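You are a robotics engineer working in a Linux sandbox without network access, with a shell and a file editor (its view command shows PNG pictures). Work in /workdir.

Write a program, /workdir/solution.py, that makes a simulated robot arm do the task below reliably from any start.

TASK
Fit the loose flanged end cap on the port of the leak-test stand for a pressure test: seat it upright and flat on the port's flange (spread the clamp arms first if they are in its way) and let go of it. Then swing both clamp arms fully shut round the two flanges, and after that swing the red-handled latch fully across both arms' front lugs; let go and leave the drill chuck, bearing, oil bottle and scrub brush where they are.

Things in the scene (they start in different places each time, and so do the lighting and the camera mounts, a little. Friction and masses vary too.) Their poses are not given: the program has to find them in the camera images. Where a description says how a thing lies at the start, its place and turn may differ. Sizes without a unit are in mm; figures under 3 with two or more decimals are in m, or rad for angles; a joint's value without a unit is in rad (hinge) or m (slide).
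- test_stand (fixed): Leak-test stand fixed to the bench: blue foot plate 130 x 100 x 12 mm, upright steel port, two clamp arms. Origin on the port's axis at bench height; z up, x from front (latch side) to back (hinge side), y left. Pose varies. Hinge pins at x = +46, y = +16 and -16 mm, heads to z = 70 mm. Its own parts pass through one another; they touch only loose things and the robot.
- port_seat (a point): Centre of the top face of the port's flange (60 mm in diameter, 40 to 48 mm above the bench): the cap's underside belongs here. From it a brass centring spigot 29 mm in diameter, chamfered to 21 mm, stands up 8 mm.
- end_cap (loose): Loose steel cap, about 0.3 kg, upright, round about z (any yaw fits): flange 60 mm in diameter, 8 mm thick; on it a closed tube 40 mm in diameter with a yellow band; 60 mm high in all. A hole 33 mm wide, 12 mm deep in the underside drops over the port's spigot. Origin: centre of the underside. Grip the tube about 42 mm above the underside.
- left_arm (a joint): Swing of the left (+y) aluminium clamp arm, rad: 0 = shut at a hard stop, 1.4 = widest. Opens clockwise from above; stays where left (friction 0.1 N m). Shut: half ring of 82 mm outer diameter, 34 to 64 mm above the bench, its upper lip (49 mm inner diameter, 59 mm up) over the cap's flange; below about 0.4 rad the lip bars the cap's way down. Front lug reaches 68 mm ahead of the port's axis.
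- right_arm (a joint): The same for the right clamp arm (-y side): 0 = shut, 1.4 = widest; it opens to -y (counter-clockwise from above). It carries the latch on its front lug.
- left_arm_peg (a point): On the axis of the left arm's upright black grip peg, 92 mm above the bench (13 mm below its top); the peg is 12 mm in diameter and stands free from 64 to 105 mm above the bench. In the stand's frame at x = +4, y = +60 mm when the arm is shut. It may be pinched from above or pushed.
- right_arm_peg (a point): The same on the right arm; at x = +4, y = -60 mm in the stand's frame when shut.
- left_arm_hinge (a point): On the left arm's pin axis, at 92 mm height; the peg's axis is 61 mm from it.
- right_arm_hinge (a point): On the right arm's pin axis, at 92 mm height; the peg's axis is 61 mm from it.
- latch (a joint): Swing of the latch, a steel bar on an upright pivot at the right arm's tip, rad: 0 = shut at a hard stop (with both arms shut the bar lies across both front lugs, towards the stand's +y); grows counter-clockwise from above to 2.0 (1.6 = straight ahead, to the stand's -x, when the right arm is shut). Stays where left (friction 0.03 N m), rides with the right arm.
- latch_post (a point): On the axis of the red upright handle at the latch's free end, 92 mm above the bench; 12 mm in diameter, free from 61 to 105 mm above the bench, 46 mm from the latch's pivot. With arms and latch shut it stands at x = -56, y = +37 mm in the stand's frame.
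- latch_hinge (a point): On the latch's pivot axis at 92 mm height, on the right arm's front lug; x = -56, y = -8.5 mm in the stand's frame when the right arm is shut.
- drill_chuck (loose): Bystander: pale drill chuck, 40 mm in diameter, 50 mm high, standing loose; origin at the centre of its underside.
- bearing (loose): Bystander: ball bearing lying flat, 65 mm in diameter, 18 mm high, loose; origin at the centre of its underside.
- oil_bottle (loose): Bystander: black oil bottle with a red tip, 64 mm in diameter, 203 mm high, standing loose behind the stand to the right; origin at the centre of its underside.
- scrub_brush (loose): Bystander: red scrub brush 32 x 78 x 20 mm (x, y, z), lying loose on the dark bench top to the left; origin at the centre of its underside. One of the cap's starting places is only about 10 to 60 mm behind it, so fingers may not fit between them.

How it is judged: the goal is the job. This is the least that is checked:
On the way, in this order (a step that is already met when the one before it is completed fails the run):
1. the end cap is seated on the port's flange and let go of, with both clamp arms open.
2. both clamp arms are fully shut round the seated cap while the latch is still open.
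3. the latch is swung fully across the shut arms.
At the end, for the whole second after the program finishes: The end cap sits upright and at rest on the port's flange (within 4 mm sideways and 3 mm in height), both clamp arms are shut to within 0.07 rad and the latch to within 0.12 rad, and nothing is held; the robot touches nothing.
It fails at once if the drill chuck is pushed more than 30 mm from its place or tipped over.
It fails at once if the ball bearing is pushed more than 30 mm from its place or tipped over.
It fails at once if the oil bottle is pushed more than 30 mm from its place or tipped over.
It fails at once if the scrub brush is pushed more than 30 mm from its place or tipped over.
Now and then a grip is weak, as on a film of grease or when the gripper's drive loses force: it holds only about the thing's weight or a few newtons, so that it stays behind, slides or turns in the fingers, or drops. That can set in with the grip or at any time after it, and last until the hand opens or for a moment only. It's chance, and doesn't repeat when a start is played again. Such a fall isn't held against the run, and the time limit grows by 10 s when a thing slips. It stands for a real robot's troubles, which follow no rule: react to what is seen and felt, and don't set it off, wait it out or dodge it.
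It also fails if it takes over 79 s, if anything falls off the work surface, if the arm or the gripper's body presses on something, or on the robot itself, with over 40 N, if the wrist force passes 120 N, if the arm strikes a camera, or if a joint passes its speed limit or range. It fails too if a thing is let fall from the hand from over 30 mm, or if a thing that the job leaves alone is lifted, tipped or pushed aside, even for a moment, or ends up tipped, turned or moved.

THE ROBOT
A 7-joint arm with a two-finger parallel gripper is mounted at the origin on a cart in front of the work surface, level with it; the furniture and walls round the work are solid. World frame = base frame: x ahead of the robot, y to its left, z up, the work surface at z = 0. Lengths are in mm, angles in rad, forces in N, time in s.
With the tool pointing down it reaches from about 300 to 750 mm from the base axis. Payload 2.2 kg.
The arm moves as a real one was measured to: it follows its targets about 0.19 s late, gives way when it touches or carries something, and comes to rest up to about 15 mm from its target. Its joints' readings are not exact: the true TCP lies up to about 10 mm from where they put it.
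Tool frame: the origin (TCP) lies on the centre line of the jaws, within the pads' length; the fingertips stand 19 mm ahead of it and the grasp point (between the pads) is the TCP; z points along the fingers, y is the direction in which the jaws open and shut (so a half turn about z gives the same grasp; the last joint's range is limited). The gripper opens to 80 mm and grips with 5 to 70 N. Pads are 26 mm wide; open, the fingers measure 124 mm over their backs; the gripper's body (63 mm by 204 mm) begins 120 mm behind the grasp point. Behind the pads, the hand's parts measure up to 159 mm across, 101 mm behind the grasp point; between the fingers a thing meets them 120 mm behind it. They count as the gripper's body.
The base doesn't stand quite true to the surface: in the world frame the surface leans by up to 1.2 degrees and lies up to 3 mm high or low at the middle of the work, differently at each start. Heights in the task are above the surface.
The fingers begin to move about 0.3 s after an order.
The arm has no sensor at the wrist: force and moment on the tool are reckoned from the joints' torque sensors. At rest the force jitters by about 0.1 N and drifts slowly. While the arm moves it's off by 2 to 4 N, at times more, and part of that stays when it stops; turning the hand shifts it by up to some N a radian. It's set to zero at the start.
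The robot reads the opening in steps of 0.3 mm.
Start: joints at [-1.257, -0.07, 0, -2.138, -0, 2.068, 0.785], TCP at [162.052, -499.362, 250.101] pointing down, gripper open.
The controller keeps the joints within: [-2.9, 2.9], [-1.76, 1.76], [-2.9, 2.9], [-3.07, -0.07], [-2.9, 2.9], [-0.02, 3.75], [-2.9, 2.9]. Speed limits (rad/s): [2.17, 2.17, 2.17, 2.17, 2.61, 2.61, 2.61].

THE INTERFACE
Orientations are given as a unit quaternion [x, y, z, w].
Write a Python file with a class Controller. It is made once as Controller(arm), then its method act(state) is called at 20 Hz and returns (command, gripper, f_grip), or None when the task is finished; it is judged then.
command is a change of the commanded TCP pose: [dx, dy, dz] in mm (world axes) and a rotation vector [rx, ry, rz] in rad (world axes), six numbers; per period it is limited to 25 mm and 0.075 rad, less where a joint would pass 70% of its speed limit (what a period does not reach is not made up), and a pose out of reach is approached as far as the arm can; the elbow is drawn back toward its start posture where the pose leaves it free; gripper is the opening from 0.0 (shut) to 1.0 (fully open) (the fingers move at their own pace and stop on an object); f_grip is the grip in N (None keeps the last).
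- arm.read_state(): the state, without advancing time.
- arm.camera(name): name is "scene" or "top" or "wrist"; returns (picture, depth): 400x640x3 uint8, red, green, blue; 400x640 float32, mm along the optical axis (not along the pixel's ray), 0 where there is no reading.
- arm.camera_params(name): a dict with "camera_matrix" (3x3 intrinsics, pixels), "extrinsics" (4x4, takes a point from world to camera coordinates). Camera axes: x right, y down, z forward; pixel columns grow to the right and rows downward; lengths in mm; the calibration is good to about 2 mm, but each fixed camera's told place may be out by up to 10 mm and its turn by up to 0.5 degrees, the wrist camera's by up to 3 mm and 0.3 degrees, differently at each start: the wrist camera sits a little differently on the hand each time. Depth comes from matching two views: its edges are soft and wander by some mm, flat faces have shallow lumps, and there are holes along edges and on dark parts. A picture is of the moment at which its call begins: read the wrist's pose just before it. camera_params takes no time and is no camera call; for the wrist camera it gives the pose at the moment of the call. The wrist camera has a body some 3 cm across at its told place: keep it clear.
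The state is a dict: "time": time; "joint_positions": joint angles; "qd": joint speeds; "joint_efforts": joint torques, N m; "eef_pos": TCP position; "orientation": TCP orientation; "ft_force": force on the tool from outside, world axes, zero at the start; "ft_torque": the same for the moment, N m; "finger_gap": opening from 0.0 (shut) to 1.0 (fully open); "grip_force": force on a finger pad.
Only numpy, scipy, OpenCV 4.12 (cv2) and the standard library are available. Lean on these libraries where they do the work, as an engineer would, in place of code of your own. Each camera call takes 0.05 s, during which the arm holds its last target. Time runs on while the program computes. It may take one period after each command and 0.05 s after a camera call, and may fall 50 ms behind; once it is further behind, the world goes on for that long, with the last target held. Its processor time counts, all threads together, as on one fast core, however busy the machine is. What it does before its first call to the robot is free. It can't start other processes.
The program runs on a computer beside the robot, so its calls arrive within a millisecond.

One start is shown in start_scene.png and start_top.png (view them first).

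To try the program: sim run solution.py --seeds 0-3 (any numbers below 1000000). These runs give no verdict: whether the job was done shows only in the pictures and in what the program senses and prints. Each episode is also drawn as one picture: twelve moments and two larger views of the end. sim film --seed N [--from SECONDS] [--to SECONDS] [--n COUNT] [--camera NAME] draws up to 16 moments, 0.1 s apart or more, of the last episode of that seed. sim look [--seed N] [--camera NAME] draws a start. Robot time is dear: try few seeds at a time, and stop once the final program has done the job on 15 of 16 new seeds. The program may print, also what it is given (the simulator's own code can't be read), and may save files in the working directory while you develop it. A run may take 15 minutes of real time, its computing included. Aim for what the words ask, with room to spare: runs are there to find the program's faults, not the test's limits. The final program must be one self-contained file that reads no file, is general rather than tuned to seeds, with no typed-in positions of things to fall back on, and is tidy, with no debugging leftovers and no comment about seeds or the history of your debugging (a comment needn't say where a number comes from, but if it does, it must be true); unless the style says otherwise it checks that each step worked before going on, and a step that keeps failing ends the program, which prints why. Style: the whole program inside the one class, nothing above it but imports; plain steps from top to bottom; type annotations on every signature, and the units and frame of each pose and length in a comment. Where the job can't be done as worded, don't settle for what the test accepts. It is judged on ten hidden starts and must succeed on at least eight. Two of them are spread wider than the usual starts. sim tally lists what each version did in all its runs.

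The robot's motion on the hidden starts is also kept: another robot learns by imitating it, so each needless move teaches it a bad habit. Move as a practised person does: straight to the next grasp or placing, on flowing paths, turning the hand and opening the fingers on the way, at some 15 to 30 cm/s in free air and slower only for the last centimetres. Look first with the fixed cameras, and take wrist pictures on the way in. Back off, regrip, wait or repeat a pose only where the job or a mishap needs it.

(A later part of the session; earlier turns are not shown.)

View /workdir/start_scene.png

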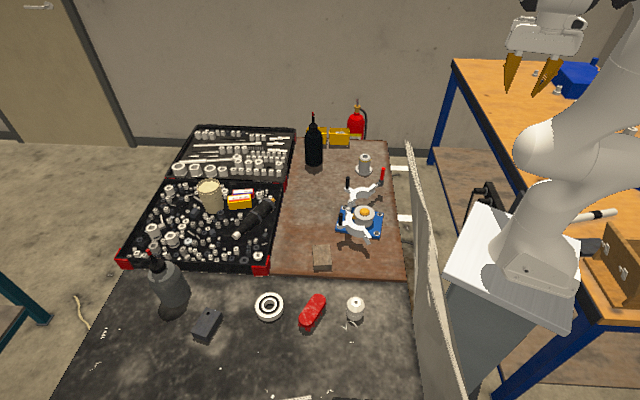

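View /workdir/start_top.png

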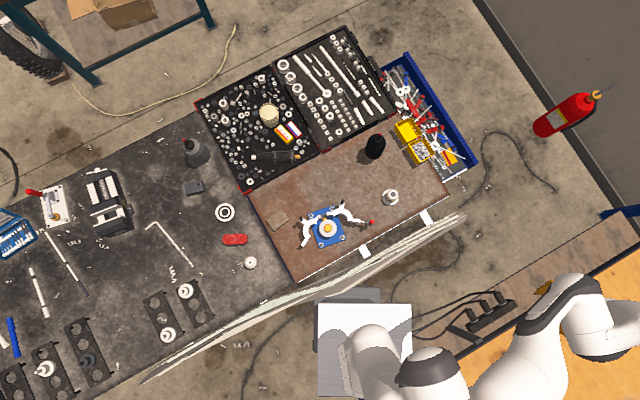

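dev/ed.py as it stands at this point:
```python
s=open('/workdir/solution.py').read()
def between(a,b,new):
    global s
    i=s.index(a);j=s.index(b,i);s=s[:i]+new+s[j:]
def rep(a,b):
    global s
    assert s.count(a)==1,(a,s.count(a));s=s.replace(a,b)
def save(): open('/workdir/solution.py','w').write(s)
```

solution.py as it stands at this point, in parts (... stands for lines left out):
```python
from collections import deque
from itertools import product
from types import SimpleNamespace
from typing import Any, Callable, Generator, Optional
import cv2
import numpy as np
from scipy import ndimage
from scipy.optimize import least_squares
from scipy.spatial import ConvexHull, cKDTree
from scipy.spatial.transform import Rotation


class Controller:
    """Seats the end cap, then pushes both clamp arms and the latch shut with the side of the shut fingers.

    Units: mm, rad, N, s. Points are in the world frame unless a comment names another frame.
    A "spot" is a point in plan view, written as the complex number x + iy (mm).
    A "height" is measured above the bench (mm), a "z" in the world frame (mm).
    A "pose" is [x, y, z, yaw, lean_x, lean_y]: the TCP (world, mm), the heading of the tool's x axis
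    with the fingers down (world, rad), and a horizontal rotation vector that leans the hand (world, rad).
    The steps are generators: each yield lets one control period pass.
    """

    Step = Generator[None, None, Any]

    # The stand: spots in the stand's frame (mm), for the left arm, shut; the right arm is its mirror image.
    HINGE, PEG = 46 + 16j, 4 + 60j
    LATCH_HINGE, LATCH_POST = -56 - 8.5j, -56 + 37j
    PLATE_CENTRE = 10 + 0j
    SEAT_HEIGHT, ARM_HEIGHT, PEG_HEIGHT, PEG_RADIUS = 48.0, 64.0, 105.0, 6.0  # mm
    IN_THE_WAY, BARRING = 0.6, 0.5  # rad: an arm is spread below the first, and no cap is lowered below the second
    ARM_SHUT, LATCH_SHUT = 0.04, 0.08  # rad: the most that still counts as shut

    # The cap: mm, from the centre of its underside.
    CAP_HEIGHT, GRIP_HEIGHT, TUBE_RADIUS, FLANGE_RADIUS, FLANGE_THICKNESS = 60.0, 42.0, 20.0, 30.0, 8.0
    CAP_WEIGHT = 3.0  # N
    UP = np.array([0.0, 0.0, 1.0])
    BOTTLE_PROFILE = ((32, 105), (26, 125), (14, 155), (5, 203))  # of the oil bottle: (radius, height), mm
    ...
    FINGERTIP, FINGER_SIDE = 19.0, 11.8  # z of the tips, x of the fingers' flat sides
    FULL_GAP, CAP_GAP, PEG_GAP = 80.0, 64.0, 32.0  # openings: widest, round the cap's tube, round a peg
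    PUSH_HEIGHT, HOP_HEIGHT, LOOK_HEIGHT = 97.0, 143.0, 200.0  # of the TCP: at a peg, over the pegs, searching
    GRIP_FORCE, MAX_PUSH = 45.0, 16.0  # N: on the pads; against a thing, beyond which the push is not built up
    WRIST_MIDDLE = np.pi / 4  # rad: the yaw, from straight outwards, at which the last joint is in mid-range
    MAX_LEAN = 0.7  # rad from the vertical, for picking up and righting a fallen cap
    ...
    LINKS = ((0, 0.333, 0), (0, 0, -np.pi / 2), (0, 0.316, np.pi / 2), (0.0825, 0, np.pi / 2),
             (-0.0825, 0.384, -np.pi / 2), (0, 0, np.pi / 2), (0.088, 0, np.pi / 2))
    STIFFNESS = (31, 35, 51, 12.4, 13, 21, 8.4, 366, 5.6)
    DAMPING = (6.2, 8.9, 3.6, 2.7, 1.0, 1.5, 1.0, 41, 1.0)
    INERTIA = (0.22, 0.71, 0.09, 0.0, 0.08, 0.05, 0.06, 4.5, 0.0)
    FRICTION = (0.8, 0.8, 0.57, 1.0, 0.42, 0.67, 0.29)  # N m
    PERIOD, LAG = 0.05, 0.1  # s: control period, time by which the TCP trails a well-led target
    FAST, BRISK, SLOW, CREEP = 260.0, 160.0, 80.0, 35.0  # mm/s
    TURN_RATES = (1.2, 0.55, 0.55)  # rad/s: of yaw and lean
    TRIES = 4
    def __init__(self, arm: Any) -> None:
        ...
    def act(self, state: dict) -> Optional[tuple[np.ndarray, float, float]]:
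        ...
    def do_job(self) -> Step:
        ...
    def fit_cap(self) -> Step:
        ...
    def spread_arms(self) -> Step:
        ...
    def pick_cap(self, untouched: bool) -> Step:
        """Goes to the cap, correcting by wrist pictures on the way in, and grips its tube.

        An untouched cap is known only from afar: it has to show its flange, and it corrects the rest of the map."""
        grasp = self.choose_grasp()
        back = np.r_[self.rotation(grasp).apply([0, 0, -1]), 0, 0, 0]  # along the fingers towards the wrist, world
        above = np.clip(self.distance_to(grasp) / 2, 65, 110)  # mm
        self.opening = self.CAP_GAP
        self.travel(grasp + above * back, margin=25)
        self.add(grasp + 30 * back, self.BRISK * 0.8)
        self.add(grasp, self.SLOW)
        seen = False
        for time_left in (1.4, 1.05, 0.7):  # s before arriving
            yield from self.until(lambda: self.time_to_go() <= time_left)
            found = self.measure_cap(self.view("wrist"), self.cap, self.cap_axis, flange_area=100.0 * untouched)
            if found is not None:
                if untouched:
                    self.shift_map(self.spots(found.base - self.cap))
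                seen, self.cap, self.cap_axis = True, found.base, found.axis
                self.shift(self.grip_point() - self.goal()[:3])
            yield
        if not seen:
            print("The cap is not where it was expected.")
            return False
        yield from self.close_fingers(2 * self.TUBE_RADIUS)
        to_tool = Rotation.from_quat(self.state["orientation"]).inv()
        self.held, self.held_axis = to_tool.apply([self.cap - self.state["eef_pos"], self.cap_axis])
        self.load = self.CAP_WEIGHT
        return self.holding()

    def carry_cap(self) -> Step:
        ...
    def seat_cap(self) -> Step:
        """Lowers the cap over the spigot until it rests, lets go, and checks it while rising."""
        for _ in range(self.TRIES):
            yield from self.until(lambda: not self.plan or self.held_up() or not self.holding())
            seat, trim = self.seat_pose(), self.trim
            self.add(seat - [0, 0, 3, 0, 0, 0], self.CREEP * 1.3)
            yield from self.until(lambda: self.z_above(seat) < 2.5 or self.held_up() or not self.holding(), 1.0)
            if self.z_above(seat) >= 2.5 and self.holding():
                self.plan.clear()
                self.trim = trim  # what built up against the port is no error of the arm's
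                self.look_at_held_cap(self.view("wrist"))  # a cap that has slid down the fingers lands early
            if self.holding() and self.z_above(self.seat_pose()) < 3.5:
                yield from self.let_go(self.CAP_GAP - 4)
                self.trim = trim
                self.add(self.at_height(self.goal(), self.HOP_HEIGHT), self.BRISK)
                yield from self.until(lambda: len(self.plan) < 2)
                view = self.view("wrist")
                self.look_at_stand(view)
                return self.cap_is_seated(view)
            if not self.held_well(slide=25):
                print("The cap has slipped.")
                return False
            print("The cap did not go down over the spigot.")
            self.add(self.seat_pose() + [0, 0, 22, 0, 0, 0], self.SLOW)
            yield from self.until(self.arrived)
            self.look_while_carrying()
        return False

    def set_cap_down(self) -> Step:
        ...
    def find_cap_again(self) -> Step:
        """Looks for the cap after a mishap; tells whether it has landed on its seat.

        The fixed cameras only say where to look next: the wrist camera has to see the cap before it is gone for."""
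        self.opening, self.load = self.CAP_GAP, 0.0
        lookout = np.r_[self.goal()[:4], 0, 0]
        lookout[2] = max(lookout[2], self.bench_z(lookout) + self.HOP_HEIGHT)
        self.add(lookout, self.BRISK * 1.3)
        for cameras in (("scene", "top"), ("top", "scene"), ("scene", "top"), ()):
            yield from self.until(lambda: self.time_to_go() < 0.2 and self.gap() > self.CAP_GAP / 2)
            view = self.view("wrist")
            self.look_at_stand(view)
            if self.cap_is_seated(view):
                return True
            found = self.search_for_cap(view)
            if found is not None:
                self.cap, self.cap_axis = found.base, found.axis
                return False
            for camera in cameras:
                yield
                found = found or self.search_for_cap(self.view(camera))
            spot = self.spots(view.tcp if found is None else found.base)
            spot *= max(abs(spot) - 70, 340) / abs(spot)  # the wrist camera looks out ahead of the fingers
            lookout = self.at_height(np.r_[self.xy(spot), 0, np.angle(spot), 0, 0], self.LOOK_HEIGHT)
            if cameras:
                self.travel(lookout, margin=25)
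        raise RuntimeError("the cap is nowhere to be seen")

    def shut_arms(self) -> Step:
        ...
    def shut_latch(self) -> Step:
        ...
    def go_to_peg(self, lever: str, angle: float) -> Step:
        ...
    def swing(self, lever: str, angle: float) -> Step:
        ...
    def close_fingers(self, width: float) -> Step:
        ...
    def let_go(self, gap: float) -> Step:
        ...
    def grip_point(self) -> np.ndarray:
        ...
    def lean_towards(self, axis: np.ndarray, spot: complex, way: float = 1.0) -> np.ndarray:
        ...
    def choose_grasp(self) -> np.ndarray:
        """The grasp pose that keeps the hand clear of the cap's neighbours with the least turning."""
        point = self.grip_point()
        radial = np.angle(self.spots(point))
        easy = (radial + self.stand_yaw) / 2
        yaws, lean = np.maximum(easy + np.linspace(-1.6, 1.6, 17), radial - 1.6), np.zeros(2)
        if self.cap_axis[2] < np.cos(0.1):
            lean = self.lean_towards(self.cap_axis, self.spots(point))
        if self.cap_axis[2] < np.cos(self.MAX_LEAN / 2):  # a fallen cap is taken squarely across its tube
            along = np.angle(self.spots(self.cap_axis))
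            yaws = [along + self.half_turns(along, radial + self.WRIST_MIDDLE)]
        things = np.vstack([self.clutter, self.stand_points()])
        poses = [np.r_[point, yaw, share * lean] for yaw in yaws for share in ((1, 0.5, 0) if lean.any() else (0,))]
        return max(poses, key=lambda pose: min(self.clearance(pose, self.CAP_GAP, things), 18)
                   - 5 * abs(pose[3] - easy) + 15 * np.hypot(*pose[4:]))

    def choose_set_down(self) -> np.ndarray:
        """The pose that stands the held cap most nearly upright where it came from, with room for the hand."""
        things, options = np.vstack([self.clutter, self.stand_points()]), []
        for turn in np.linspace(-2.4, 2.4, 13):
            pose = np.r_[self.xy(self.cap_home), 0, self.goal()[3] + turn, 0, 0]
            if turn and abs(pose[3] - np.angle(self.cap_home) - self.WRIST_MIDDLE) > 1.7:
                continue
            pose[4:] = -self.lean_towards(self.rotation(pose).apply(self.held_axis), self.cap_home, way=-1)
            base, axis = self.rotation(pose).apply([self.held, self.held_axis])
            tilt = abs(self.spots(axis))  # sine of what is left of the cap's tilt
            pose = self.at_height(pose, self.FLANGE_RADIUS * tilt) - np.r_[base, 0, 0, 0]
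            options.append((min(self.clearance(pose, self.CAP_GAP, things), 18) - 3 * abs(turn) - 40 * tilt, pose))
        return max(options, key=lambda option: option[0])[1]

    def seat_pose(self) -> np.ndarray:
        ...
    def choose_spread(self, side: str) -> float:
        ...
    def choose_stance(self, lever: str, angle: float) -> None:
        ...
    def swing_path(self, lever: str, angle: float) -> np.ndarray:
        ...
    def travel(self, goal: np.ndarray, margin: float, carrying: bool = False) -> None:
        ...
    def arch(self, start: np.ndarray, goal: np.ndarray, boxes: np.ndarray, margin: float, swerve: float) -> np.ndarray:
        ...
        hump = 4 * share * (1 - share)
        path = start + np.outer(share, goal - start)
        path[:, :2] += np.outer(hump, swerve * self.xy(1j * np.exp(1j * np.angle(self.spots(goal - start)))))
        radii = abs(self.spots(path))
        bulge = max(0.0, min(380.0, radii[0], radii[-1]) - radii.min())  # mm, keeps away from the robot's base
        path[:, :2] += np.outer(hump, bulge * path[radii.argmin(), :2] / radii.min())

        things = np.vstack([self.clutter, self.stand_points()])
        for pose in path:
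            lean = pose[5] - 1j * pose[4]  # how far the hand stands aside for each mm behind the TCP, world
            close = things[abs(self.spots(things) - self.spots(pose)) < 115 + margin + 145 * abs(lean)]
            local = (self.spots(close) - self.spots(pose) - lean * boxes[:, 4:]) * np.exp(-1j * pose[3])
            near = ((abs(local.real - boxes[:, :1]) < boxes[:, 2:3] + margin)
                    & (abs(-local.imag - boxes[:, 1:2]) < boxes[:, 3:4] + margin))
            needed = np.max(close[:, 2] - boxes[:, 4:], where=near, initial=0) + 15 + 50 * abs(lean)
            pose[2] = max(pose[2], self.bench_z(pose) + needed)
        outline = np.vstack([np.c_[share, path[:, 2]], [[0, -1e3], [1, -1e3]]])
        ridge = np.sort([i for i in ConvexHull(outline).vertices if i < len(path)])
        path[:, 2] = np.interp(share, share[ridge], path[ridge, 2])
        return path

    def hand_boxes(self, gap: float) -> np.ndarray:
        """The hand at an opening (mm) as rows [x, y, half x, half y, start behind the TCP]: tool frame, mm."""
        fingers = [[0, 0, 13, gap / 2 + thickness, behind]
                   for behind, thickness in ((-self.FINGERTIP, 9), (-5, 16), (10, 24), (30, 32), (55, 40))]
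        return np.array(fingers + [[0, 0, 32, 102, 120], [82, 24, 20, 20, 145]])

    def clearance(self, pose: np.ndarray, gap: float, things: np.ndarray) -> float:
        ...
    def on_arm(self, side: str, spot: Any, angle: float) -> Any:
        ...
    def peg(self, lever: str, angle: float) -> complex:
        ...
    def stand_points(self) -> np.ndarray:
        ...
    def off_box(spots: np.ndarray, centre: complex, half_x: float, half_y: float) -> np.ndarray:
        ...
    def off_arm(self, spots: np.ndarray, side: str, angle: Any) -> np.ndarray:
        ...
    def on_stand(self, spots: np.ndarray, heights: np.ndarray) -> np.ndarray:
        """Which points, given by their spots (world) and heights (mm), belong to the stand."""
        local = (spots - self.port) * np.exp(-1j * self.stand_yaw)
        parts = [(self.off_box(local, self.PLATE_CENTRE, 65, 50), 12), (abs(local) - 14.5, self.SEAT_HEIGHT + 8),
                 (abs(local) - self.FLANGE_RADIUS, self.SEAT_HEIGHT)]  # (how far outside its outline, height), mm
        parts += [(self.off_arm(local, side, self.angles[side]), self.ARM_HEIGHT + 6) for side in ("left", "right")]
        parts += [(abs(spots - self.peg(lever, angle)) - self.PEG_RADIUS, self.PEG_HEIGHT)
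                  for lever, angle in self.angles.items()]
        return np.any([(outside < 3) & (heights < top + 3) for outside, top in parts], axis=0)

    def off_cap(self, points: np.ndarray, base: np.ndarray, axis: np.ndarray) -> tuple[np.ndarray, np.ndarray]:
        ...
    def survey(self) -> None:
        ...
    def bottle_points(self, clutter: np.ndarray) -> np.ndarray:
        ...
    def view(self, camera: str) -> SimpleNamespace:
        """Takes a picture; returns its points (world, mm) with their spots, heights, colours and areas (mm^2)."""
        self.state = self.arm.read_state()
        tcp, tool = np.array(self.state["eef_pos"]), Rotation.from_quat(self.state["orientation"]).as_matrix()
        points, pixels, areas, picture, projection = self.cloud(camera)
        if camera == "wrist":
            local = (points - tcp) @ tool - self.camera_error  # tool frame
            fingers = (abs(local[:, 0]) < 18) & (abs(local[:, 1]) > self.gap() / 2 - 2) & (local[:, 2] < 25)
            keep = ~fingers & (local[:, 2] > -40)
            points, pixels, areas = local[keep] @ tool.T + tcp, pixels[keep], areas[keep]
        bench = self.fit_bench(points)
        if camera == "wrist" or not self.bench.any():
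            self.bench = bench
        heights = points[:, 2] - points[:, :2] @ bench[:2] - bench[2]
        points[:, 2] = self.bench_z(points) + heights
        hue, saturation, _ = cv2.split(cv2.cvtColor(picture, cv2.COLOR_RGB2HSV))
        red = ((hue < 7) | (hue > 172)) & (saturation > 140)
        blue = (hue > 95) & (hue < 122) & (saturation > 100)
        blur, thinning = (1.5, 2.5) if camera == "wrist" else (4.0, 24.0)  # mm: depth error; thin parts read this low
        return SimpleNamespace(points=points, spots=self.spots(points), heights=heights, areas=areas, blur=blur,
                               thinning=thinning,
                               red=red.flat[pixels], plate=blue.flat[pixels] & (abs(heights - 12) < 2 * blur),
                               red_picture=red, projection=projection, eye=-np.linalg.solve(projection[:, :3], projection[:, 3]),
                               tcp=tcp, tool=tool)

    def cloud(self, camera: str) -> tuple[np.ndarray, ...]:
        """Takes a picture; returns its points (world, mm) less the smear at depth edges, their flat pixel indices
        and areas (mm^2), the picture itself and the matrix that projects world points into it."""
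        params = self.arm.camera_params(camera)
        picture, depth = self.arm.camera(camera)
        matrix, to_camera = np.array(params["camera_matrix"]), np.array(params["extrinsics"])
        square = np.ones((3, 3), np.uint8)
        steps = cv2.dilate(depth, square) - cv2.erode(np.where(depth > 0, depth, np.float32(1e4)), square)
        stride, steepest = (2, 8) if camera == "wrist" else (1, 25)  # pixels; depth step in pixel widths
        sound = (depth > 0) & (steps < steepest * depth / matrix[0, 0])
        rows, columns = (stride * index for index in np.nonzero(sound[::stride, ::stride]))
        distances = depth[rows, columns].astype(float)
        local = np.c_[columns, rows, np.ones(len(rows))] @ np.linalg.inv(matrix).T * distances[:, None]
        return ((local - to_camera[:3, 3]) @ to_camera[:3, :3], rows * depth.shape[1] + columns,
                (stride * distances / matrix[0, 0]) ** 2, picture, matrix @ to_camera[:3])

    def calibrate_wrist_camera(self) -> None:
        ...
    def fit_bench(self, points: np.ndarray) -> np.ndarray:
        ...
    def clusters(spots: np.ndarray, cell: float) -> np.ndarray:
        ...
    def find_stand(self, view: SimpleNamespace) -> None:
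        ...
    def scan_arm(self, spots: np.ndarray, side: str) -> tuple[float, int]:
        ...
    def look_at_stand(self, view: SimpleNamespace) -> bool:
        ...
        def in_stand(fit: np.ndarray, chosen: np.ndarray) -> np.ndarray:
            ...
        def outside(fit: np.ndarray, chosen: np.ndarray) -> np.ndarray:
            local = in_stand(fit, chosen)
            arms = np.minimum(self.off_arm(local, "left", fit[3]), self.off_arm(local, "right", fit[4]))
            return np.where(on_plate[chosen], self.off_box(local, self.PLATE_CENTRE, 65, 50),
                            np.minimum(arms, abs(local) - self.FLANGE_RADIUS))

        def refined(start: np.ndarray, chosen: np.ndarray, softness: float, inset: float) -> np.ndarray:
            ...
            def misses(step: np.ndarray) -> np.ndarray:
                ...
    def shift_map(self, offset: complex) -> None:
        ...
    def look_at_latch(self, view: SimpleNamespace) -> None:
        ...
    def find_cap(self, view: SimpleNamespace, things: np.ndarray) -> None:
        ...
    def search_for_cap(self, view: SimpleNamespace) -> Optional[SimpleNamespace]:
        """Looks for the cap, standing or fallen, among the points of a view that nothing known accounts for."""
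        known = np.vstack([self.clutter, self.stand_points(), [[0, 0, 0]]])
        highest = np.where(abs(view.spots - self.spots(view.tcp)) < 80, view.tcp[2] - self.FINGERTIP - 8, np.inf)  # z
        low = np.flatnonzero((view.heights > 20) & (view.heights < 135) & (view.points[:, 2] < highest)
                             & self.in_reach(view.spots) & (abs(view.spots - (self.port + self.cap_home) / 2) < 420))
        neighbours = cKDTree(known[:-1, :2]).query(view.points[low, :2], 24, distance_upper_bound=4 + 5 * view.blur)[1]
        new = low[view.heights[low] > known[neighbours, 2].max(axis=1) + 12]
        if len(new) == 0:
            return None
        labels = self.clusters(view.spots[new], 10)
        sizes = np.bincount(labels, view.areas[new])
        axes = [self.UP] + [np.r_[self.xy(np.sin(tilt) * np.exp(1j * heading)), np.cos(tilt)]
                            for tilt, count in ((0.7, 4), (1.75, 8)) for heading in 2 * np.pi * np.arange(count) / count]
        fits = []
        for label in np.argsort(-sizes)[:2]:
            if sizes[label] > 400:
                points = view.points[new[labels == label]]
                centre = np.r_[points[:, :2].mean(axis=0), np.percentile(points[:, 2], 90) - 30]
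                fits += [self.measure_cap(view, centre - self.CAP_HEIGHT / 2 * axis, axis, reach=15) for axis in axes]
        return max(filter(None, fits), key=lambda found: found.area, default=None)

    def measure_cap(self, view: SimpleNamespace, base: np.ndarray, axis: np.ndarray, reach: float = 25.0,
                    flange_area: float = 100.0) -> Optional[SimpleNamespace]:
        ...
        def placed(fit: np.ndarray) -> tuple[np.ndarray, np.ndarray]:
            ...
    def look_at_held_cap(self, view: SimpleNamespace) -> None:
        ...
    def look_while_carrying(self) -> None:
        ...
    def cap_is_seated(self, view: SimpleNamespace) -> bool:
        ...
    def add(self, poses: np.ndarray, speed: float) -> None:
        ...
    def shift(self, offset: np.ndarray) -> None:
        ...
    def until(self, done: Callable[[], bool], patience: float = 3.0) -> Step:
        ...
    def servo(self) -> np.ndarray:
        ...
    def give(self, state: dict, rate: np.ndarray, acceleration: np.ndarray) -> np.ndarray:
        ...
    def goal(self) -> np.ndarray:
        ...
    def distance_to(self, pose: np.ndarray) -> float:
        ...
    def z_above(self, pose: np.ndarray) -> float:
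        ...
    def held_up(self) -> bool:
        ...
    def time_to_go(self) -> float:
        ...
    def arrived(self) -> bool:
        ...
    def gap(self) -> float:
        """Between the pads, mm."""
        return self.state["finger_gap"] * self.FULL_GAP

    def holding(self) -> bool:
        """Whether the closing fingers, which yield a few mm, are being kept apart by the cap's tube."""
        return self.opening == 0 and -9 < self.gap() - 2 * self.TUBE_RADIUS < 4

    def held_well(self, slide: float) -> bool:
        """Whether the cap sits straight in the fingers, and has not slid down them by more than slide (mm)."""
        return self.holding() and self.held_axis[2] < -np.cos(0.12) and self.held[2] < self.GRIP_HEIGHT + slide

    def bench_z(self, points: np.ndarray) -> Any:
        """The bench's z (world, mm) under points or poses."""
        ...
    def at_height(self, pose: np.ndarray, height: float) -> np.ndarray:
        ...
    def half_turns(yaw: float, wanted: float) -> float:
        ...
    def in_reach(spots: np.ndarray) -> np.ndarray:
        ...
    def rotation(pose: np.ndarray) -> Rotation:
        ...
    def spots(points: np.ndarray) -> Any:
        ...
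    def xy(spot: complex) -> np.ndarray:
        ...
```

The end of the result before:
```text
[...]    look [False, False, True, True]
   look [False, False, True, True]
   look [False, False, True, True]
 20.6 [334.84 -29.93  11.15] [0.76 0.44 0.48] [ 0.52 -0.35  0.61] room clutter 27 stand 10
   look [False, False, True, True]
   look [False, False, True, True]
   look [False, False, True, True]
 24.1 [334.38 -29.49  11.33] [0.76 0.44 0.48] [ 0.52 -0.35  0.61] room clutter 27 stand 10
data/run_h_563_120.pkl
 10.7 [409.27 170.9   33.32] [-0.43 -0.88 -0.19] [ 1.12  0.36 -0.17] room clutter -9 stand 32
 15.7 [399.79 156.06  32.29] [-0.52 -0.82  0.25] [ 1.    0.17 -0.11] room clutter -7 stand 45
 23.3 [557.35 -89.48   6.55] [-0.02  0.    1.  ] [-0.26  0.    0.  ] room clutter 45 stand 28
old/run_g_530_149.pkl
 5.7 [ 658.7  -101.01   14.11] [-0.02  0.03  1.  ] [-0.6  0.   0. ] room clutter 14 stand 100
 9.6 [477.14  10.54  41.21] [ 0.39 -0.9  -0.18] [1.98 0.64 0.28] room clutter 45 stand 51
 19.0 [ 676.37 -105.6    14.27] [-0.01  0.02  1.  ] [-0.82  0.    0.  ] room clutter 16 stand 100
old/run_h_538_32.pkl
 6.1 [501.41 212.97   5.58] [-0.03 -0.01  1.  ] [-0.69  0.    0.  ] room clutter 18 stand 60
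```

```bash
cd /workdir && cat > dev/e15.py <<'EOF'
import sys; sys.path.insert(0,'dev')
from ed import *
rep('''            found = self.measure_cap(self.view("wrist"), self.cap, self.cap_axis, flange_area=100.0 * untouched)
''','''            view = self.view("wrist")
            found = (self.measure_cap(view, self.cap, self.cap_axis, flange_area=100.0 * untouched)
                     or self.measure_cap(view, self.cap, self.cap_axis, reach=8, flange_area=100.0 * untouched))
''')
rep('''        grasp = self.choose_grasp()
''','''        grasp = self.choose_grasp()
        if not untouched and self.clearance(grasp, self.CAP_GAP, self.obstacles()) < -4:
            raise RuntimeError("there is no room to grip the cap where it has fallen")
''')
rep('''        things = np.vstack([self.clutter, self.stand_points()])
        poses = [''','''        things = self.obstacles()
        poses = [''')
rep("things, options = np.vstack([self.clutter, self.stand_points()]), []","things, options = self.obstacles(), []")
rep('''        things = np.vstack([self.clutter, self.stand_points()])
        for pose in path:''','''        things = self.obstacles()
        for pose in path:''')
rep('''    def hand_boxes(''','''    def obstacles(self) -> np.ndarray:
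        """All that the hand has to keep clear of, as rows [x, y, height]: world, mm."""
        return np.vstack([self.clutter, self.stand_points()])

    def hand_boxes(''')
between("        known = np.vstack([self.clutter, self.stand_points(), [[0, 0, 0]]])","        if len(new) == 0:",'''        known = self.obstacles()
        about = self.in_reach(view.spots) & (abs(view.spots - (self.port + self.cap_home) / 2) < 420)
        hand = (abs(view.spots - self.spots(view.tcp)) < 80) & (view.points[:, 2] > view.tcp[2] - self.FINGERTIP - 8)
        low = np.flatnonzero(about & ~hand & (view.heights > 20) & (view.heights < 135))
        neighbours = cKDTree(known[:, :2]).query(view.points[low, :2], 24, distance_upper_bound=4 + 5 * view.blur)[1]
        new = low[view.heights[low] > np.r_[known[:, 2], 0][neighbours].max(axis=1) + 12]  # no neighbour: height 0
''')
between('''        """Whether the closing fingers, which yield''',"    def held_well(",'''        """Whether the closing fingers, which yield a few mm, are being kept apart by the cap's tube."""
        narrowest = 10 if self.state["grip_force"] > 2 else 2 * self.TUBE_RADIUS - 9  # mm
        return self.opening == 0 and narrowest < self.gap() < 2 * self.TUBE_RADIUS + 4

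''')
between("        return SimpleNamespace(points=points, spots=","    def cloud(",'''        plate = blue.flat[pixels] & (abs(heights - self.PLATE_HEIGHT) < 2 * blur)
        eye = -np.linalg.solve(projection[:, :3], projection[:, 3])  # the camera's place, world, mm
        return SimpleNamespace(points=points, spots=self.spots(points), heights=heights, areas=areas,
                               red=red.flat[pixels], plate=plate, blur=blur, thinning=thinning,
                               red_picture=red, projection=projection, eye=eye, tcp=tcp, tool=tool)

''')
rep("    PLATE_CENTRE = 10 + 0j\n","    PLATE_CENTRE, PLATE_HALVES, PLATE_HEIGHT = 10 + 0j, (65.0, 50.0), 12.0  # mm\n")
rep("parts = [(self.off_box(local, self.PLATE_CENTRE, 65, 50), 12), (abs(local) - 14.5, self.SEAT_HEIGHT + 8),\n                 (abs(local) - self.FLANGE_RADIUS, self.SEAT_HEIGHT)]  # (how far outside its outline, height), mm",
    "parts = [(self.off_box(local, self.PLATE_CENTRE, *self.PLATE_HALVES), self.PLATE_HEIGHT),\n                 (abs(local) - self.FLANGE_RADIUS, self.SEAT_HEIGHT),\n                 (abs(local) - 14.5, self.SEAT_HEIGHT + 8)]  # (how far outside a part's outline, its height), mm")
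rep("self.off_box(local, self.PLATE_CENTRE, 65, 50),\n","self.off_box(local, self.PLATE_CENTRE, *self.PLATE_HALVES),\n")
rep('''    """Seats the end cap, then pushes both clamp arms and the latch shut with the side of the shut fingers.

''','''    """Seats the end cap on the port, then swings both clamp arms and the latch shut by their pegs.

    A peg is pushed with the side of the shut fingers, or pinched where they do not fit behind it.
''')
save()
EOF
python3 dev/e15.py; awk 'length>120{print FILENAME": "FNR": "length}' solution.py; python3 -m pyflakes solution.py; cat -n solution.py | sed -n 1,380p
```

```text
solution.py: 356: 125
solution.py: 421: 124
solution.py: 464: 121
solution.py: 791: 122
solution.py: 817: 121
solution.py: 951: 122
     1	from collections import deque
     2	from itertools import product
     3	from types import SimpleNamespace
     4	from typing import Any, Callable, Generator, Optional
     5	
     6	import cv2
     7	import numpy as np
     8	from scipy import ndimage
     9	from scipy.optimize import least_squares
    10	from scipy.spatial import ConvexHull, cKDTree
    11	from scipy.spatial.transform import Rotation
    12	
    13	
    14	class Controller:
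    15	    """Seats the end cap on the port, then swings both clamp arms and the latch shut by their pegs.
    16	
    17	    A peg is pushed with the side of the shut fingers, or pinched where they do not fit behind it.
    18	    Units: mm, rad, N, s. Points are in the world frame unless a comment names another frame.
    19	    A "spot" is a point in plan view, written as the complex number x + iy (mm).
    20	    A "height" is measured above the bench (mm), a "z" in the world frame (mm).
    21	    A "pose" is [x, y, z, yaw, lean_x, lean_y]: the TCP (world, mm), the heading of the tool's x axis
    22	    with the fingers down (world, rad), and a horizontal rotation vector that leans the hand (world, rad).
    23	    The steps are generators: each yield lets one control period pass.
    24	    """
    25	
    26	    Step = Generator[None, None, Any]
    27	
    28	    # The stand: spots in the stand's frame (mm), for the left arm, shut; the right arm is its mirror image.
    29	    HINGE, PEG = 46 + 16j, 4 + 60j
    30	    LATCH_HINGE, LATCH_POST = -56 - 8.5j, -56 + 37j
    31	    PLATE_CENTRE, PLATE_HALVES, PLATE_HEIGHT = 10 + 0j, (65.0, 50.0), 12.0  # mm
    32	    SEAT_HEIGHT, ARM_HEIGHT, PEG_HEIGHT, PEG_RADIUS = 48.0, 64.0, 105.0, 6.0  # mm
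    33	    IN_THE_WAY, BARRING = 0.6, 0.5  # rad: an arm is spread below the first, and no cap is lowered below the second
    34	    ARM_SHUT, LATCH_SHUT = 0.04, 0.08  # rad: the most that still counts as shut
    35	
    36	    # The cap: mm, from the centre of its underside.
    37	    CAP_HEIGHT, GRIP_HEIGHT, TUBE_RADIUS, FLANGE_RADIUS, FLANGE_THICKNESS = 60.0, 42.0, 20.0, 30.0, 8.0
    38	    CAP_WEIGHT = 3.0  # N
    39	    UP = np.array([0.0, 0.0, 1.0])
    40	
    41	    BOTTLE_PROFILE = ((32, 105), (26, 125), (14, 155), (5, 203))  # of the oil bottle: (radius, height), mm
    42	
    43	    # The hand: mm, tool frame.
    44	    FINGERTIP, FINGER_SIDE = 19.0, 11.8  # z of the tips, x of the fingers' flat sides
    45	    FULL_GAP, CAP_GAP, PEG_GAP = 80.0, 64.0, 32.0  # openings: widest, round the cap's tube, round a peg
    46	    PUSH_HEIGHT, HOP_HEIGHT, LOOK_HEIGHT = 97.0, 143.0, 200.0  # of the TCP: at a peg, over the pegs, searching
    47	    GRIP_FORCE, MAX_PUSH = 45.0, 16.0  # N: on the pads; against a thing, beyond which the push is not built up
    48	    WRIST_MIDDLE = np.pi / 4  # rad: the yaw, from straight outwards, at which the last joint is in mid-range
    49	    MAX_LEAN = 0.7  # rad from the vertical, for picking up and righting a fallen cap
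    50	
    51	    # The arm: modified Denavit-Hartenberg rows [a (m), d (m), alpha (rad)], and its response to targets as fitted
    52	    # to recorded motion. Each list holds seven joint terms, then a linear and an angular term at the wrist (SI).
    53	    LINKS = ((0, 0.333, 0), (0, 0, -np.pi / 2), (0, 0.316, np.pi / 2), (0.0825, 0, np.pi / 2),
    54	             (-0.0825, 0.384, -np.pi / 2), (0, 0, np.pi / 2), (0.088, 0, np.pi / 2))
    55	    STIFFNESS = (31, 35, 51, 12.4, 13, 21, 8.4, 366, 5.6)
    56	    DAMPING = (6.2, 8.9, 3.6, 2.7, 1.0, 1.5, 1.0, 41, 1.0)
    57	    INERTIA = (0.22, 0.71, 0.09, 0.0, 0.08, 0.05, 0.06, 4.5, 0.0)
    58	    FRICTION = (0.8, 0.8, 0.57, 1.0, 0.42, 0.67, 0.29)  # N m
    59	
    60	    PERIOD, LAG = 0.05, 0.1  # s: control period, time by which the TCP trails a well-led target
    61	    FAST, BRISK, SLOW, CREEP = 260.0, 160.0, 80.0, 35.0  # mm/s
    62	    TURN_RATES = (1.2, 0.55, 0.55)  # rad/s: of yaw and lean
    63	    TRIES = 4
    64	
    65	    def __init__(self, arm: Any) -> None:
    66	        cv2.setNumThreads(1)
    67	        self.arm = arm
    68	        self.state = arm.read_state()
    69	        self.opening = self.FULL_GAP  # mm, as ordered
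    70	
    71	        # Motion: planned poses, one per period, pass through a smoothing window on their way to the arm.
    72	        self.sent_position = np.array(self.state["eef_pos"], float)  # commanded TCP, world, mm
    73	        self.sent_rotation = Rotation.from_quat(self.state["orientation"])  # commanded tool axes, world
    74	        heading = self.sent_rotation.apply([1, 0, 0])
    75	        pose = np.r_[self.sent_position, np.arctan2(heading[1], heading[0]), 0, 0]
    76	        self.plan: list[np.ndarray] = []
    77	        self.window = deque([pose] * 11, maxlen=11)
    78	        self.history = deque([np.r_[self.state["time"], pose]], maxlen=12)  # rows of [time, smoothed pose]
    79	        self.trim = np.zeros(6)  # summed tracking error, added to the target: world, mm and rad
    80	        self.load = 0.0  # weight in the hand, N
    81	        self.error = np.zeros(6)  # latest tracking error: world, mm and rad
    82	        self.astray = 0.0  # for how long that error has been large, s
    83	        self.speed = 0.0  # of the TCP, mm/s
    84	
    85	        # What has been seen.
    86	        self.camera_error = np.zeros(3)  # of wrist camera points, tool frame, mm
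    87	        self.bench = np.zeros(3)  # z = bench . [x, y, 1], world, mm
    88	        self.clutter = np.zeros((0, 3))  # rows of [x, y, height] of all but stand and cap, world, mm
    89	        self.port, self.stand_yaw = 0j, 0.0  # the stand's origin (spot, world) and heading (world, rad)
    90	        self.angles = {"left": 0.0, "right": 0.0, "latch": 0.0}  # rad
    91	        self.cap = np.zeros(3)  # centre of the cap's underside, world, mm
    92	        self.cap_axis = self.UP  # world
    93	        self.cap_home = 0j  # where the cap first stood, a free spot of bench: world
    94	        self.held = np.zeros(3)  # centre of the held cap's underside, tool frame, mm
    95	        self.held_axis = np.array([0.0, 0.0, -1.0])  # tool frame
    96	        self.pinch, self.skew, self.rise = False, 0.0, 0.0  # how the fingers meet the next peg, see choose_stance
    97	        self.job = self.do_job()
    98	
    99	    def act(self, state: dict) -> Optional[tuple[np.ndarray, float, float]]:
   100	        moved = np.linalg.norm(state["eef_pos"] - self.state["eef_pos"])
   101	        self.state, self.speed = state, moved / max(state["time"] - self.state["time"], self.PERIOD)
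   102	        try:
   103	            next(self.job)
   104	            return self.servo(), self.opening / self.FULL_GAP, self.GRIP_FORCE
   105	        except StopIteration:
   106	            return None
   107	        except RuntimeError as reason:
   108	            print(f"Giving up: {reason}")
   109	            return None
   110	
   111	    # ------------------------------------------------------------------ the job
   112	
   113	    def do_job(self) -> Step:
   114	        self.survey()
   115	        yield from self.fit_cap()
   116	        yield from self.shut_arms()
   117	        yield from self.shut_latch()
   118	        print("Done: cap seated, arms and latch shut.")
   119	
   120	    def fit_cap(self) -> Step:
   121	        for attempt in range(self.TRIES + 1):
   122	            yield from self.spread_arms()
   123	            gripped = yield from self.pick_cap(untouched=attempt == 0)
   124	            if gripped and (yield from self.carry_cap()) and (yield from self.seat_cap()):
   125	                return
   126	            self.plan.clear()
   127	            yield from self.until(lambda: self.time_to_go() < 0.2 or not self.holding())
   128	            if self.holding():
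   129	                yield from self.set_cap_down()
   130	            if (yield from self.find_cap_again()):
   131	                return
   132	        raise RuntimeError("the cap could not be seated")
   133	
   134	    def spread_arms(self) -> Step:
   135	        for side in ("left", "right"):
   136	            if self.angles[side] >= self.IN_THE_WAY:
   137	                continue
   138	            for _ in range(self.TRIES):
   139	                angle = self.choose_spread(side)
   140	                yield from self.go_to_peg(side, angle)
   141	                yield from self.swing(side, angle)
   142	                yield from self.until(lambda: self.time_to_go() < 0.27)
   143	                self.look_at_stand(self.view("wrist"))
   144	                if self.angles[side] > self.BARRING + 0.03:
   145	                    break
   146	            else:
   147	                raise RuntimeError(f"the {side} arm would not open")
   148	
   149	    def pick_cap(self, untouched: bool) -> Step:
   150	        """Goes to the cap, correcting by wrist pictures on the way in, and grips its tube.
   151	
   152	        An untouched cap is known only from afar: it has to show its flange, and it corrects the rest of the map."""
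   153	        grasp = self.choose_grasp()
   154	        if not untouched and self.clearance(grasp, self.CAP_GAP, self.obstacles()) < -4:
   155	            raise RuntimeError("there is no room to grip the cap where it has fallen")
   156	        back = np.r_[self.rotation(grasp).apply([0, 0, -1]), 0, 0, 0]  # along the fingers towards the wrist, world
   157	        above = np.clip(self.distance_to(grasp) / 2, 65, 110)  # mm
   158	        self.opening = self.CAP_GAP
   159	        self.travel(grasp + above * back, margin=25)
   160	        self.add(grasp + 30 * back, self.BRISK * 0.8)
   161	        self.add(grasp, self.SLOW)
   162	        seen = False
   163	        for time_left in (1.4, 1.05, 0.7):  # s before arriving
   164	            yield from self.until(lambda: self.time_to_go() <= time_left)
   165	            view = self.view("wrist")
   166	            found = (self.measure_cap(view, self.cap, self.cap_axis, flange_area=100.0 * untouched)
   167	                     or self.measure_cap(view, self.cap, self.cap_axis, reach=8, flange_area=100.0 * untouched))
   168	            if found is not None:
   169	                if untouched:
   170	                    self.shift_map(self.spots(found.base - self.cap))
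   171	                seen, self.cap, self.cap_axis = True, found.base, found.axis
   172	                self.shift(self.grip_point() - self.goal()[:3])
   173	            yield
   174	        if not seen:
   175	            print("The cap is not where it was expected.")
   176	            return False
   177	        yield from self.close_fingers(2 * self.TUBE_RADIUS)
   178	        to_tool = Rotation.from_quat(self.state["orientation"]).inv()
   179	        self.held, self.held_axis = to_tool.apply([self.cap - self.state["eef_pos"], self.cap_axis])
   180	        self.load = self.CAP_WEIGHT
   181	        return self.holding()
   182	
   183	    def carry_cap(self) -> Step:
   184	        """Lifts the cap and brings it over the spigot, watching both the port and the cap in the fingers."""
   185	        picked = self.goal()
   186	        self.add(picked + [0, 0, 55, 0, 0, 0], self.BRISK)
   187	        if not self.held_well(slide=8):
   188	            print("The cap is askew in the fingers.")
   189	            yield from self.until(lambda: not self.plan)
   190	            return False
   191	        self.travel(self.seat_pose() + [0, 0, 38, 0, 0, 0], margin=15, carrying=True)
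   192	        self.add(self.seat_pose() + [0, 0, 14, 0, 0, 0], self.SLOW * 0.75)
   193	        yield from self.until(lambda: self.z_above(picked) > 22 or not self.holding())
   194	        for time_left, slide in ((np.inf, 8), (1.25, 18), (0.95, 18), (0.65, 18)):  # s before arriving; mm allowed
   195	            yield from self.until(lambda: self.time_to_go() <= time_left or not self.holding())
   196	            if self.holding():
   197	                self.look_while_carrying()
   198	            if not self.held_well(slide):
   199	                print("The cap has slipped.")
   200	                return False
   201	            yield
   202	        if min(self.angles["left"], self.angles["right"]) < self.BARRING:
   203	            print("A clamp arm is in the cap's way.")
   204	            return False
   205	        return True
   206	
   207	    def seat_cap(self) -> Step:
   208	        """Lowers the cap over the spigot until it rests, lets go, and checks it while rising."""
   209	        for _ in range(self.TRIES):
   210	            yield from self.until(lambda: not self.plan or self.held_up() or not self.holding())
   211	            seat, trim = self.seat_pose(), self.trim
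   212	            self.add(seat - [0, 0, 3, 0, 0, 0], self.CREEP * 1.3)
   213	            yield from self.until(lambda: self.z_above(seat) < 2.5 or self.held_up() or not self.holding(), 1.0)
   214	            if self.z_above(seat) >= 2.5 and self.holding():
   215	                self.plan.clear()
   216	                self.trim = trim  # what built up against the port is no error of the arm's
   217	                self.look_at_held_cap(self.view("wrist"))  # a cap that has slid down the fingers lands early
   218	            if self.holding() and self.z_above(self.seat_pose()) < 3.5:
   219	                yield from self.let_go(self.CAP_GAP - 4)
   220	                self.trim = trim
   221	                self.add(self.at_height(self.goal(), self.HOP_HEIGHT), self.BRISK)
   222	                yield from self.until(lambda: len(self.plan) < 2)
   223	                view = self.view("wrist")
   224	                self.look_at_stand(view)
   225	                return self.cap_is_seated(view)
   226	            if not self.held_well(slide=25):
   227	                print("The cap has slipped.")
   228	                return False
   229	            print("The cap did not go down over the spigot.")
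   230	            self.add(self.seat_pose() + [0, 0, 22, 0, 0, 0], self.SLOW)
   231	            yield from self.until(self.arrived)
   232	            self.look_while_carrying()
   233	        return False
   234	
   235	    def set_cap_down(self) -> Step:
   236	        """Stands a badly held cap on the bench, leaning the hand to right it, so that it can be gripped afresh."""
   237	        self.look_at_held_cap(self.view("wrist"))
   238	        pose = self.choose_set_down()
   239	        if abs(self.spots(pose - self.goal())) > 25:
   240	            self.travel(pose + [0, 0, 30, 0, 0, 0], margin=20, carrying=True)
   241	            yield from self.until(lambda: not self.plan or not self.holding())
   242	        trim = self.trim
   243	        self.add(pose - [0, 0, 2, 0, 0, 0], self.SLOW * 0.75)
   244	        yield from self.until(lambda: self.arrived() or self.held_up() or not self.holding())
   245	        self.plan.clear()
   246	        if self.holding():
   247	            if self.z_above(pose) > 28:
   248	                raise RuntimeError("something is in the way of setting the cap down")
   249	            yield from self.let_go(self.CAP_GAP - 4)
   250	            self.trim = trim
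   251	            self.add(self.goal() + np.r_[self.rotation(pose).apply([0, 0, -45]), 0, 0, 0], self.BRISK * 0.8)
   252	
   253	    def find_cap_again(self) -> Step:
   254	        """Looks for the cap after a mishap; tells whether it has landed on its seat.
   255	
   256	        The fixed cameras only say where to look next: the wrist camera has to see the cap before it is gone for."""
   257	        self.opening, self.load = self.CAP_GAP, 0.0
   258	        lookout = np.r_[self.goal()[:4], 0, 0]
   259	        lookout[2] = max(lookout[2], self.bench_z(lookout) + self.HOP_HEIGHT)
   260	        self.add(lookout, self.BRISK * 1.3)
   261	        for cameras in (("scene", "top"), ("top", "scene"), ("scene", "top"), ()):
   262	            yield from self.until(lambda: self.time_to_go() < 0.2 and self.gap() > self.CAP_GAP / 2)
   263	            view = self.view("wrist")
   264	            self.look_at_stand(view)
   265	            if self.cap_is_seated(view):
   266	                return True
   267	            found = self.search_for_cap(view)
   268	            if found is not None:
   269	                self.cap, self.cap_axis = found.base, found.axis
   270	                return False
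   271	            for camera in cameras:
   272	                yield
   273	                found = found or self.search_for_cap(self.view(camera))
   274	            spot = self.spots(view.tcp if found is None else found.base)
   275	            spot *= max(abs(spot) - 70, 340) / abs(spot)  # the wrist camera looks out ahead of the fingers
   276	            lookout = self.at_height(np.r_[self.xy(spot), 0, np.angle(spot), 0, 0], self.LOOK_HEIGHT)
   277	            if cameras:
   278	                self.travel(lookout, margin=25)
   279	        raise RuntimeError("the cap is nowhere to be seen")
   280	
   281	    def shut_arms(self) -> Step:
   282	        """Pushes the arms shut; the pictures on the way to the latch check them."""
   283	        for _ in range(self.TRIES):
   284	            for side in ("left", "right"):
   285	                if self.angles[side] > self.ARM_SHUT:
   286	                    yield from self.go_to_peg(side, 0.0)
   287	                    yield from self.swing(side, 0.0)
   288	            yield from self.go_to_peg("latch", 0.0)
   289	            if max(self.angles["left"], self.angles["right"]) <= self.ARM_SHUT:
   290	                return
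   291	            print("A clamp arm is not yet shut.")
   292	            self.plan.clear()
   293	        raise RuntimeError("the clamp arms would not shut")
   294	
   295	    def shut_latch(self) -> Step:
   296	        """Pushes the latch across and checks the whole job while rising from it."""
   297	        for _ in range(self.TRIES):
   298	            yield from self.swing("latch", 0.0)
   299	            yield from self.until(self.arrived)
   300	            view = self.view("wrist")
   301	            self.look_at_stand(view)
   302	            if self.angles["latch"] <= self.LATCH_SHUT:
   303	                if not self.cap_is_seated(view) or max(self.angles["left"], self.angles["right"]) > self.ARM_SHUT:
   304	                    raise RuntimeError("the latch is shut, but the cap or an arm is out of place")
   305	                return
   306	            print("The latch is not yet shut.")
   307	            yield from self.go_to_peg("latch", 0.0)
   308	        raise RuntimeError("the latch would not shut")
   309	
   310	    def go_to_peg(self, lever: str, angle: float) -> Step:
   311	        """Starts the fingers down at a lever's peg, ready to swing it to the angle (rad)."""
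   312	        self.choose_stance(lever, angle)
   313	        start = self.swing_path(lever, angle)[0]
   314	        gap = self.PEG_GAP if self.pinch else 0.0
   315	        self.opening = max(self.opening, gap)
   316	        self.travel(self.at_height(start, self.HOP_HEIGHT), margin=8)
   317	        self.add(start, self.SLOW)
   318	        yield from self.until(lambda: self.z_above(self.at_height(start, self.PUSH_HEIGHT)) > 8)
   319	        self.opening = gap  # not before the fingers are rising clear of the cap
   320	        for time_left in (1.35, 0.95):  # s before arriving
   321	            yield from self.until(lambda: self.time_to_go() <= time_left)
   322	            self.look_at_stand(self.view("wrist"))
   323	            self.shift((self.swing_path(lever, angle)[0] - self.goal())[:3])
   324	            yield
   325	
   326	    def swing(self, lever: str, angle: float) -> Step:
   327	        """Swings a lever round to the angle (rad), onto its stop if that is 0, and lifts the fingers away."""
   328	        path = self.swing_path(lever, angle)
   329	        ahead = np.r_[np.cos(path[-1, 3]), np.sin(path[-1, 3]), 0, 0, 0, 0]  # square to the fingers' sides, world
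   330	        ahead *= np.sign(ahead @ (path[-1] - path[-3]))
   331	        if self.pinch:
   332	            yield from self.close_fingers(2 * self.PEG_RADIUS)
   333	        self.add(path, self.SLOW * 1.3)
   334	        self.angles[lever] = angle
   335	        if angle == 0:
   336	            self.add(path[-1] + 10 * ahead, self.CREEP)
   337	            yield from self.until(lambda: not self.plan)
   338	            trim = self.trim
   339	            yield from self.until(lambda: self.speed < 6 or self.arrived())
   340	            self.trim = trim  # what built up against the stop is no error of the arm's
   341	            if (self.goal()[:3] - self.state["eef_pos"]) @ ahead[:3] < 3:
   342	                print(f"No stop was felt behind the {lever} peg.")
   343	                self.angles[lever] = 0.15  # counts as not shut until a picture shows otherwise
   344	        if self.pinch:
   345	            self.add(path[-1] + 3 * ahead, self.CREEP)
   346	            yield from self.until(lambda: angle == 0 or self.time_to_go() < 0.3)
   347	            yield from self.let_go(self.PEG_GAP - 4)
   348	        self.add(path[-1] - 4 * ahead + [0, 0, 3, 0, 0, 0], self.SLOW * 1.5)
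   349	        self.add(self.at_height(path[-1] - 8 * ahead, self.HOP_HEIGHT - 8), self.BRISK)
   350	        yield from self.until(lambda: len(self.plan) < 2)
   351	
   352	    def close_fingers(self, width: float) -> Step:
   353	        """Grips a thing of that width (mm) as the hand comes to the end of its plan."""
   354	        yield from self.until(lambda: self.distance_to(self.goal()) < 12, 1.0)
   355	        self.opening = 0.0
   356	        yield from self.until(lambda: self.state["grip_force"] > 2 and self.gap() < width + 2 or self.gap() < width - 8, 1.5)
   357	
   358	    def let_go(self, gap: float) -> Step:
   359	        """Opens the fingers to a gap (mm) and waits until they have begun to part."""
   360	        parted = min(self.gap() + 1.5, gap - 1)
   361	        self.opening = gap
   362	        yield from self.until(lambda: self.state["grip_force"] < 5 and self.gap() > parted, 1.0)
   363	        self.load = 0.0
   364	
   365	    # ------------------------------------------------------------------ choosing poses and paths
   366	
   367	    def grip_point(self) -> np.ndarray:
   368	        """Where the TCP belongs on the cap's tube, with the fingertips off the bench: world, mm."""
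   369	        point = self.cap + self.GRIP_HEIGHT * self.cap_axis
   370	        return np.r_[point[:2], max(point[2], self.bench_z(point) + self.FINGERTIP + 9)]
   371	
   372	    def lean_towards(self, axis: np.ndarray, spot: complex, way: float = 1.0) -> np.ndarray:
   373	        """The lean (world, rad) that tips the vertical towards an axis, as far as a hand at the spot can follow.
   374	
   375	        With way = -1 the hand is to lean by the opposite turn, which matters for the arm's reach."""
   376	        heading = np.exp(1j * np.arctan2(axis[1], axis[0]))
   377	        leans = np.linspace(0, min(np.arccos(min(axis[2], 1.0)), self.MAX_LEAN), 8)
   378	        wrist = abs(spot + way * heading * 293 * np.sin(leans))  # from the base axis, mm
   379	        within_reach = (wrist > min(340, abs(spot) - 10)) & (wrist < max(740, abs(spot) + 10))
   380	        return self.xy(1j * heading * leans[within_reach].max())
```

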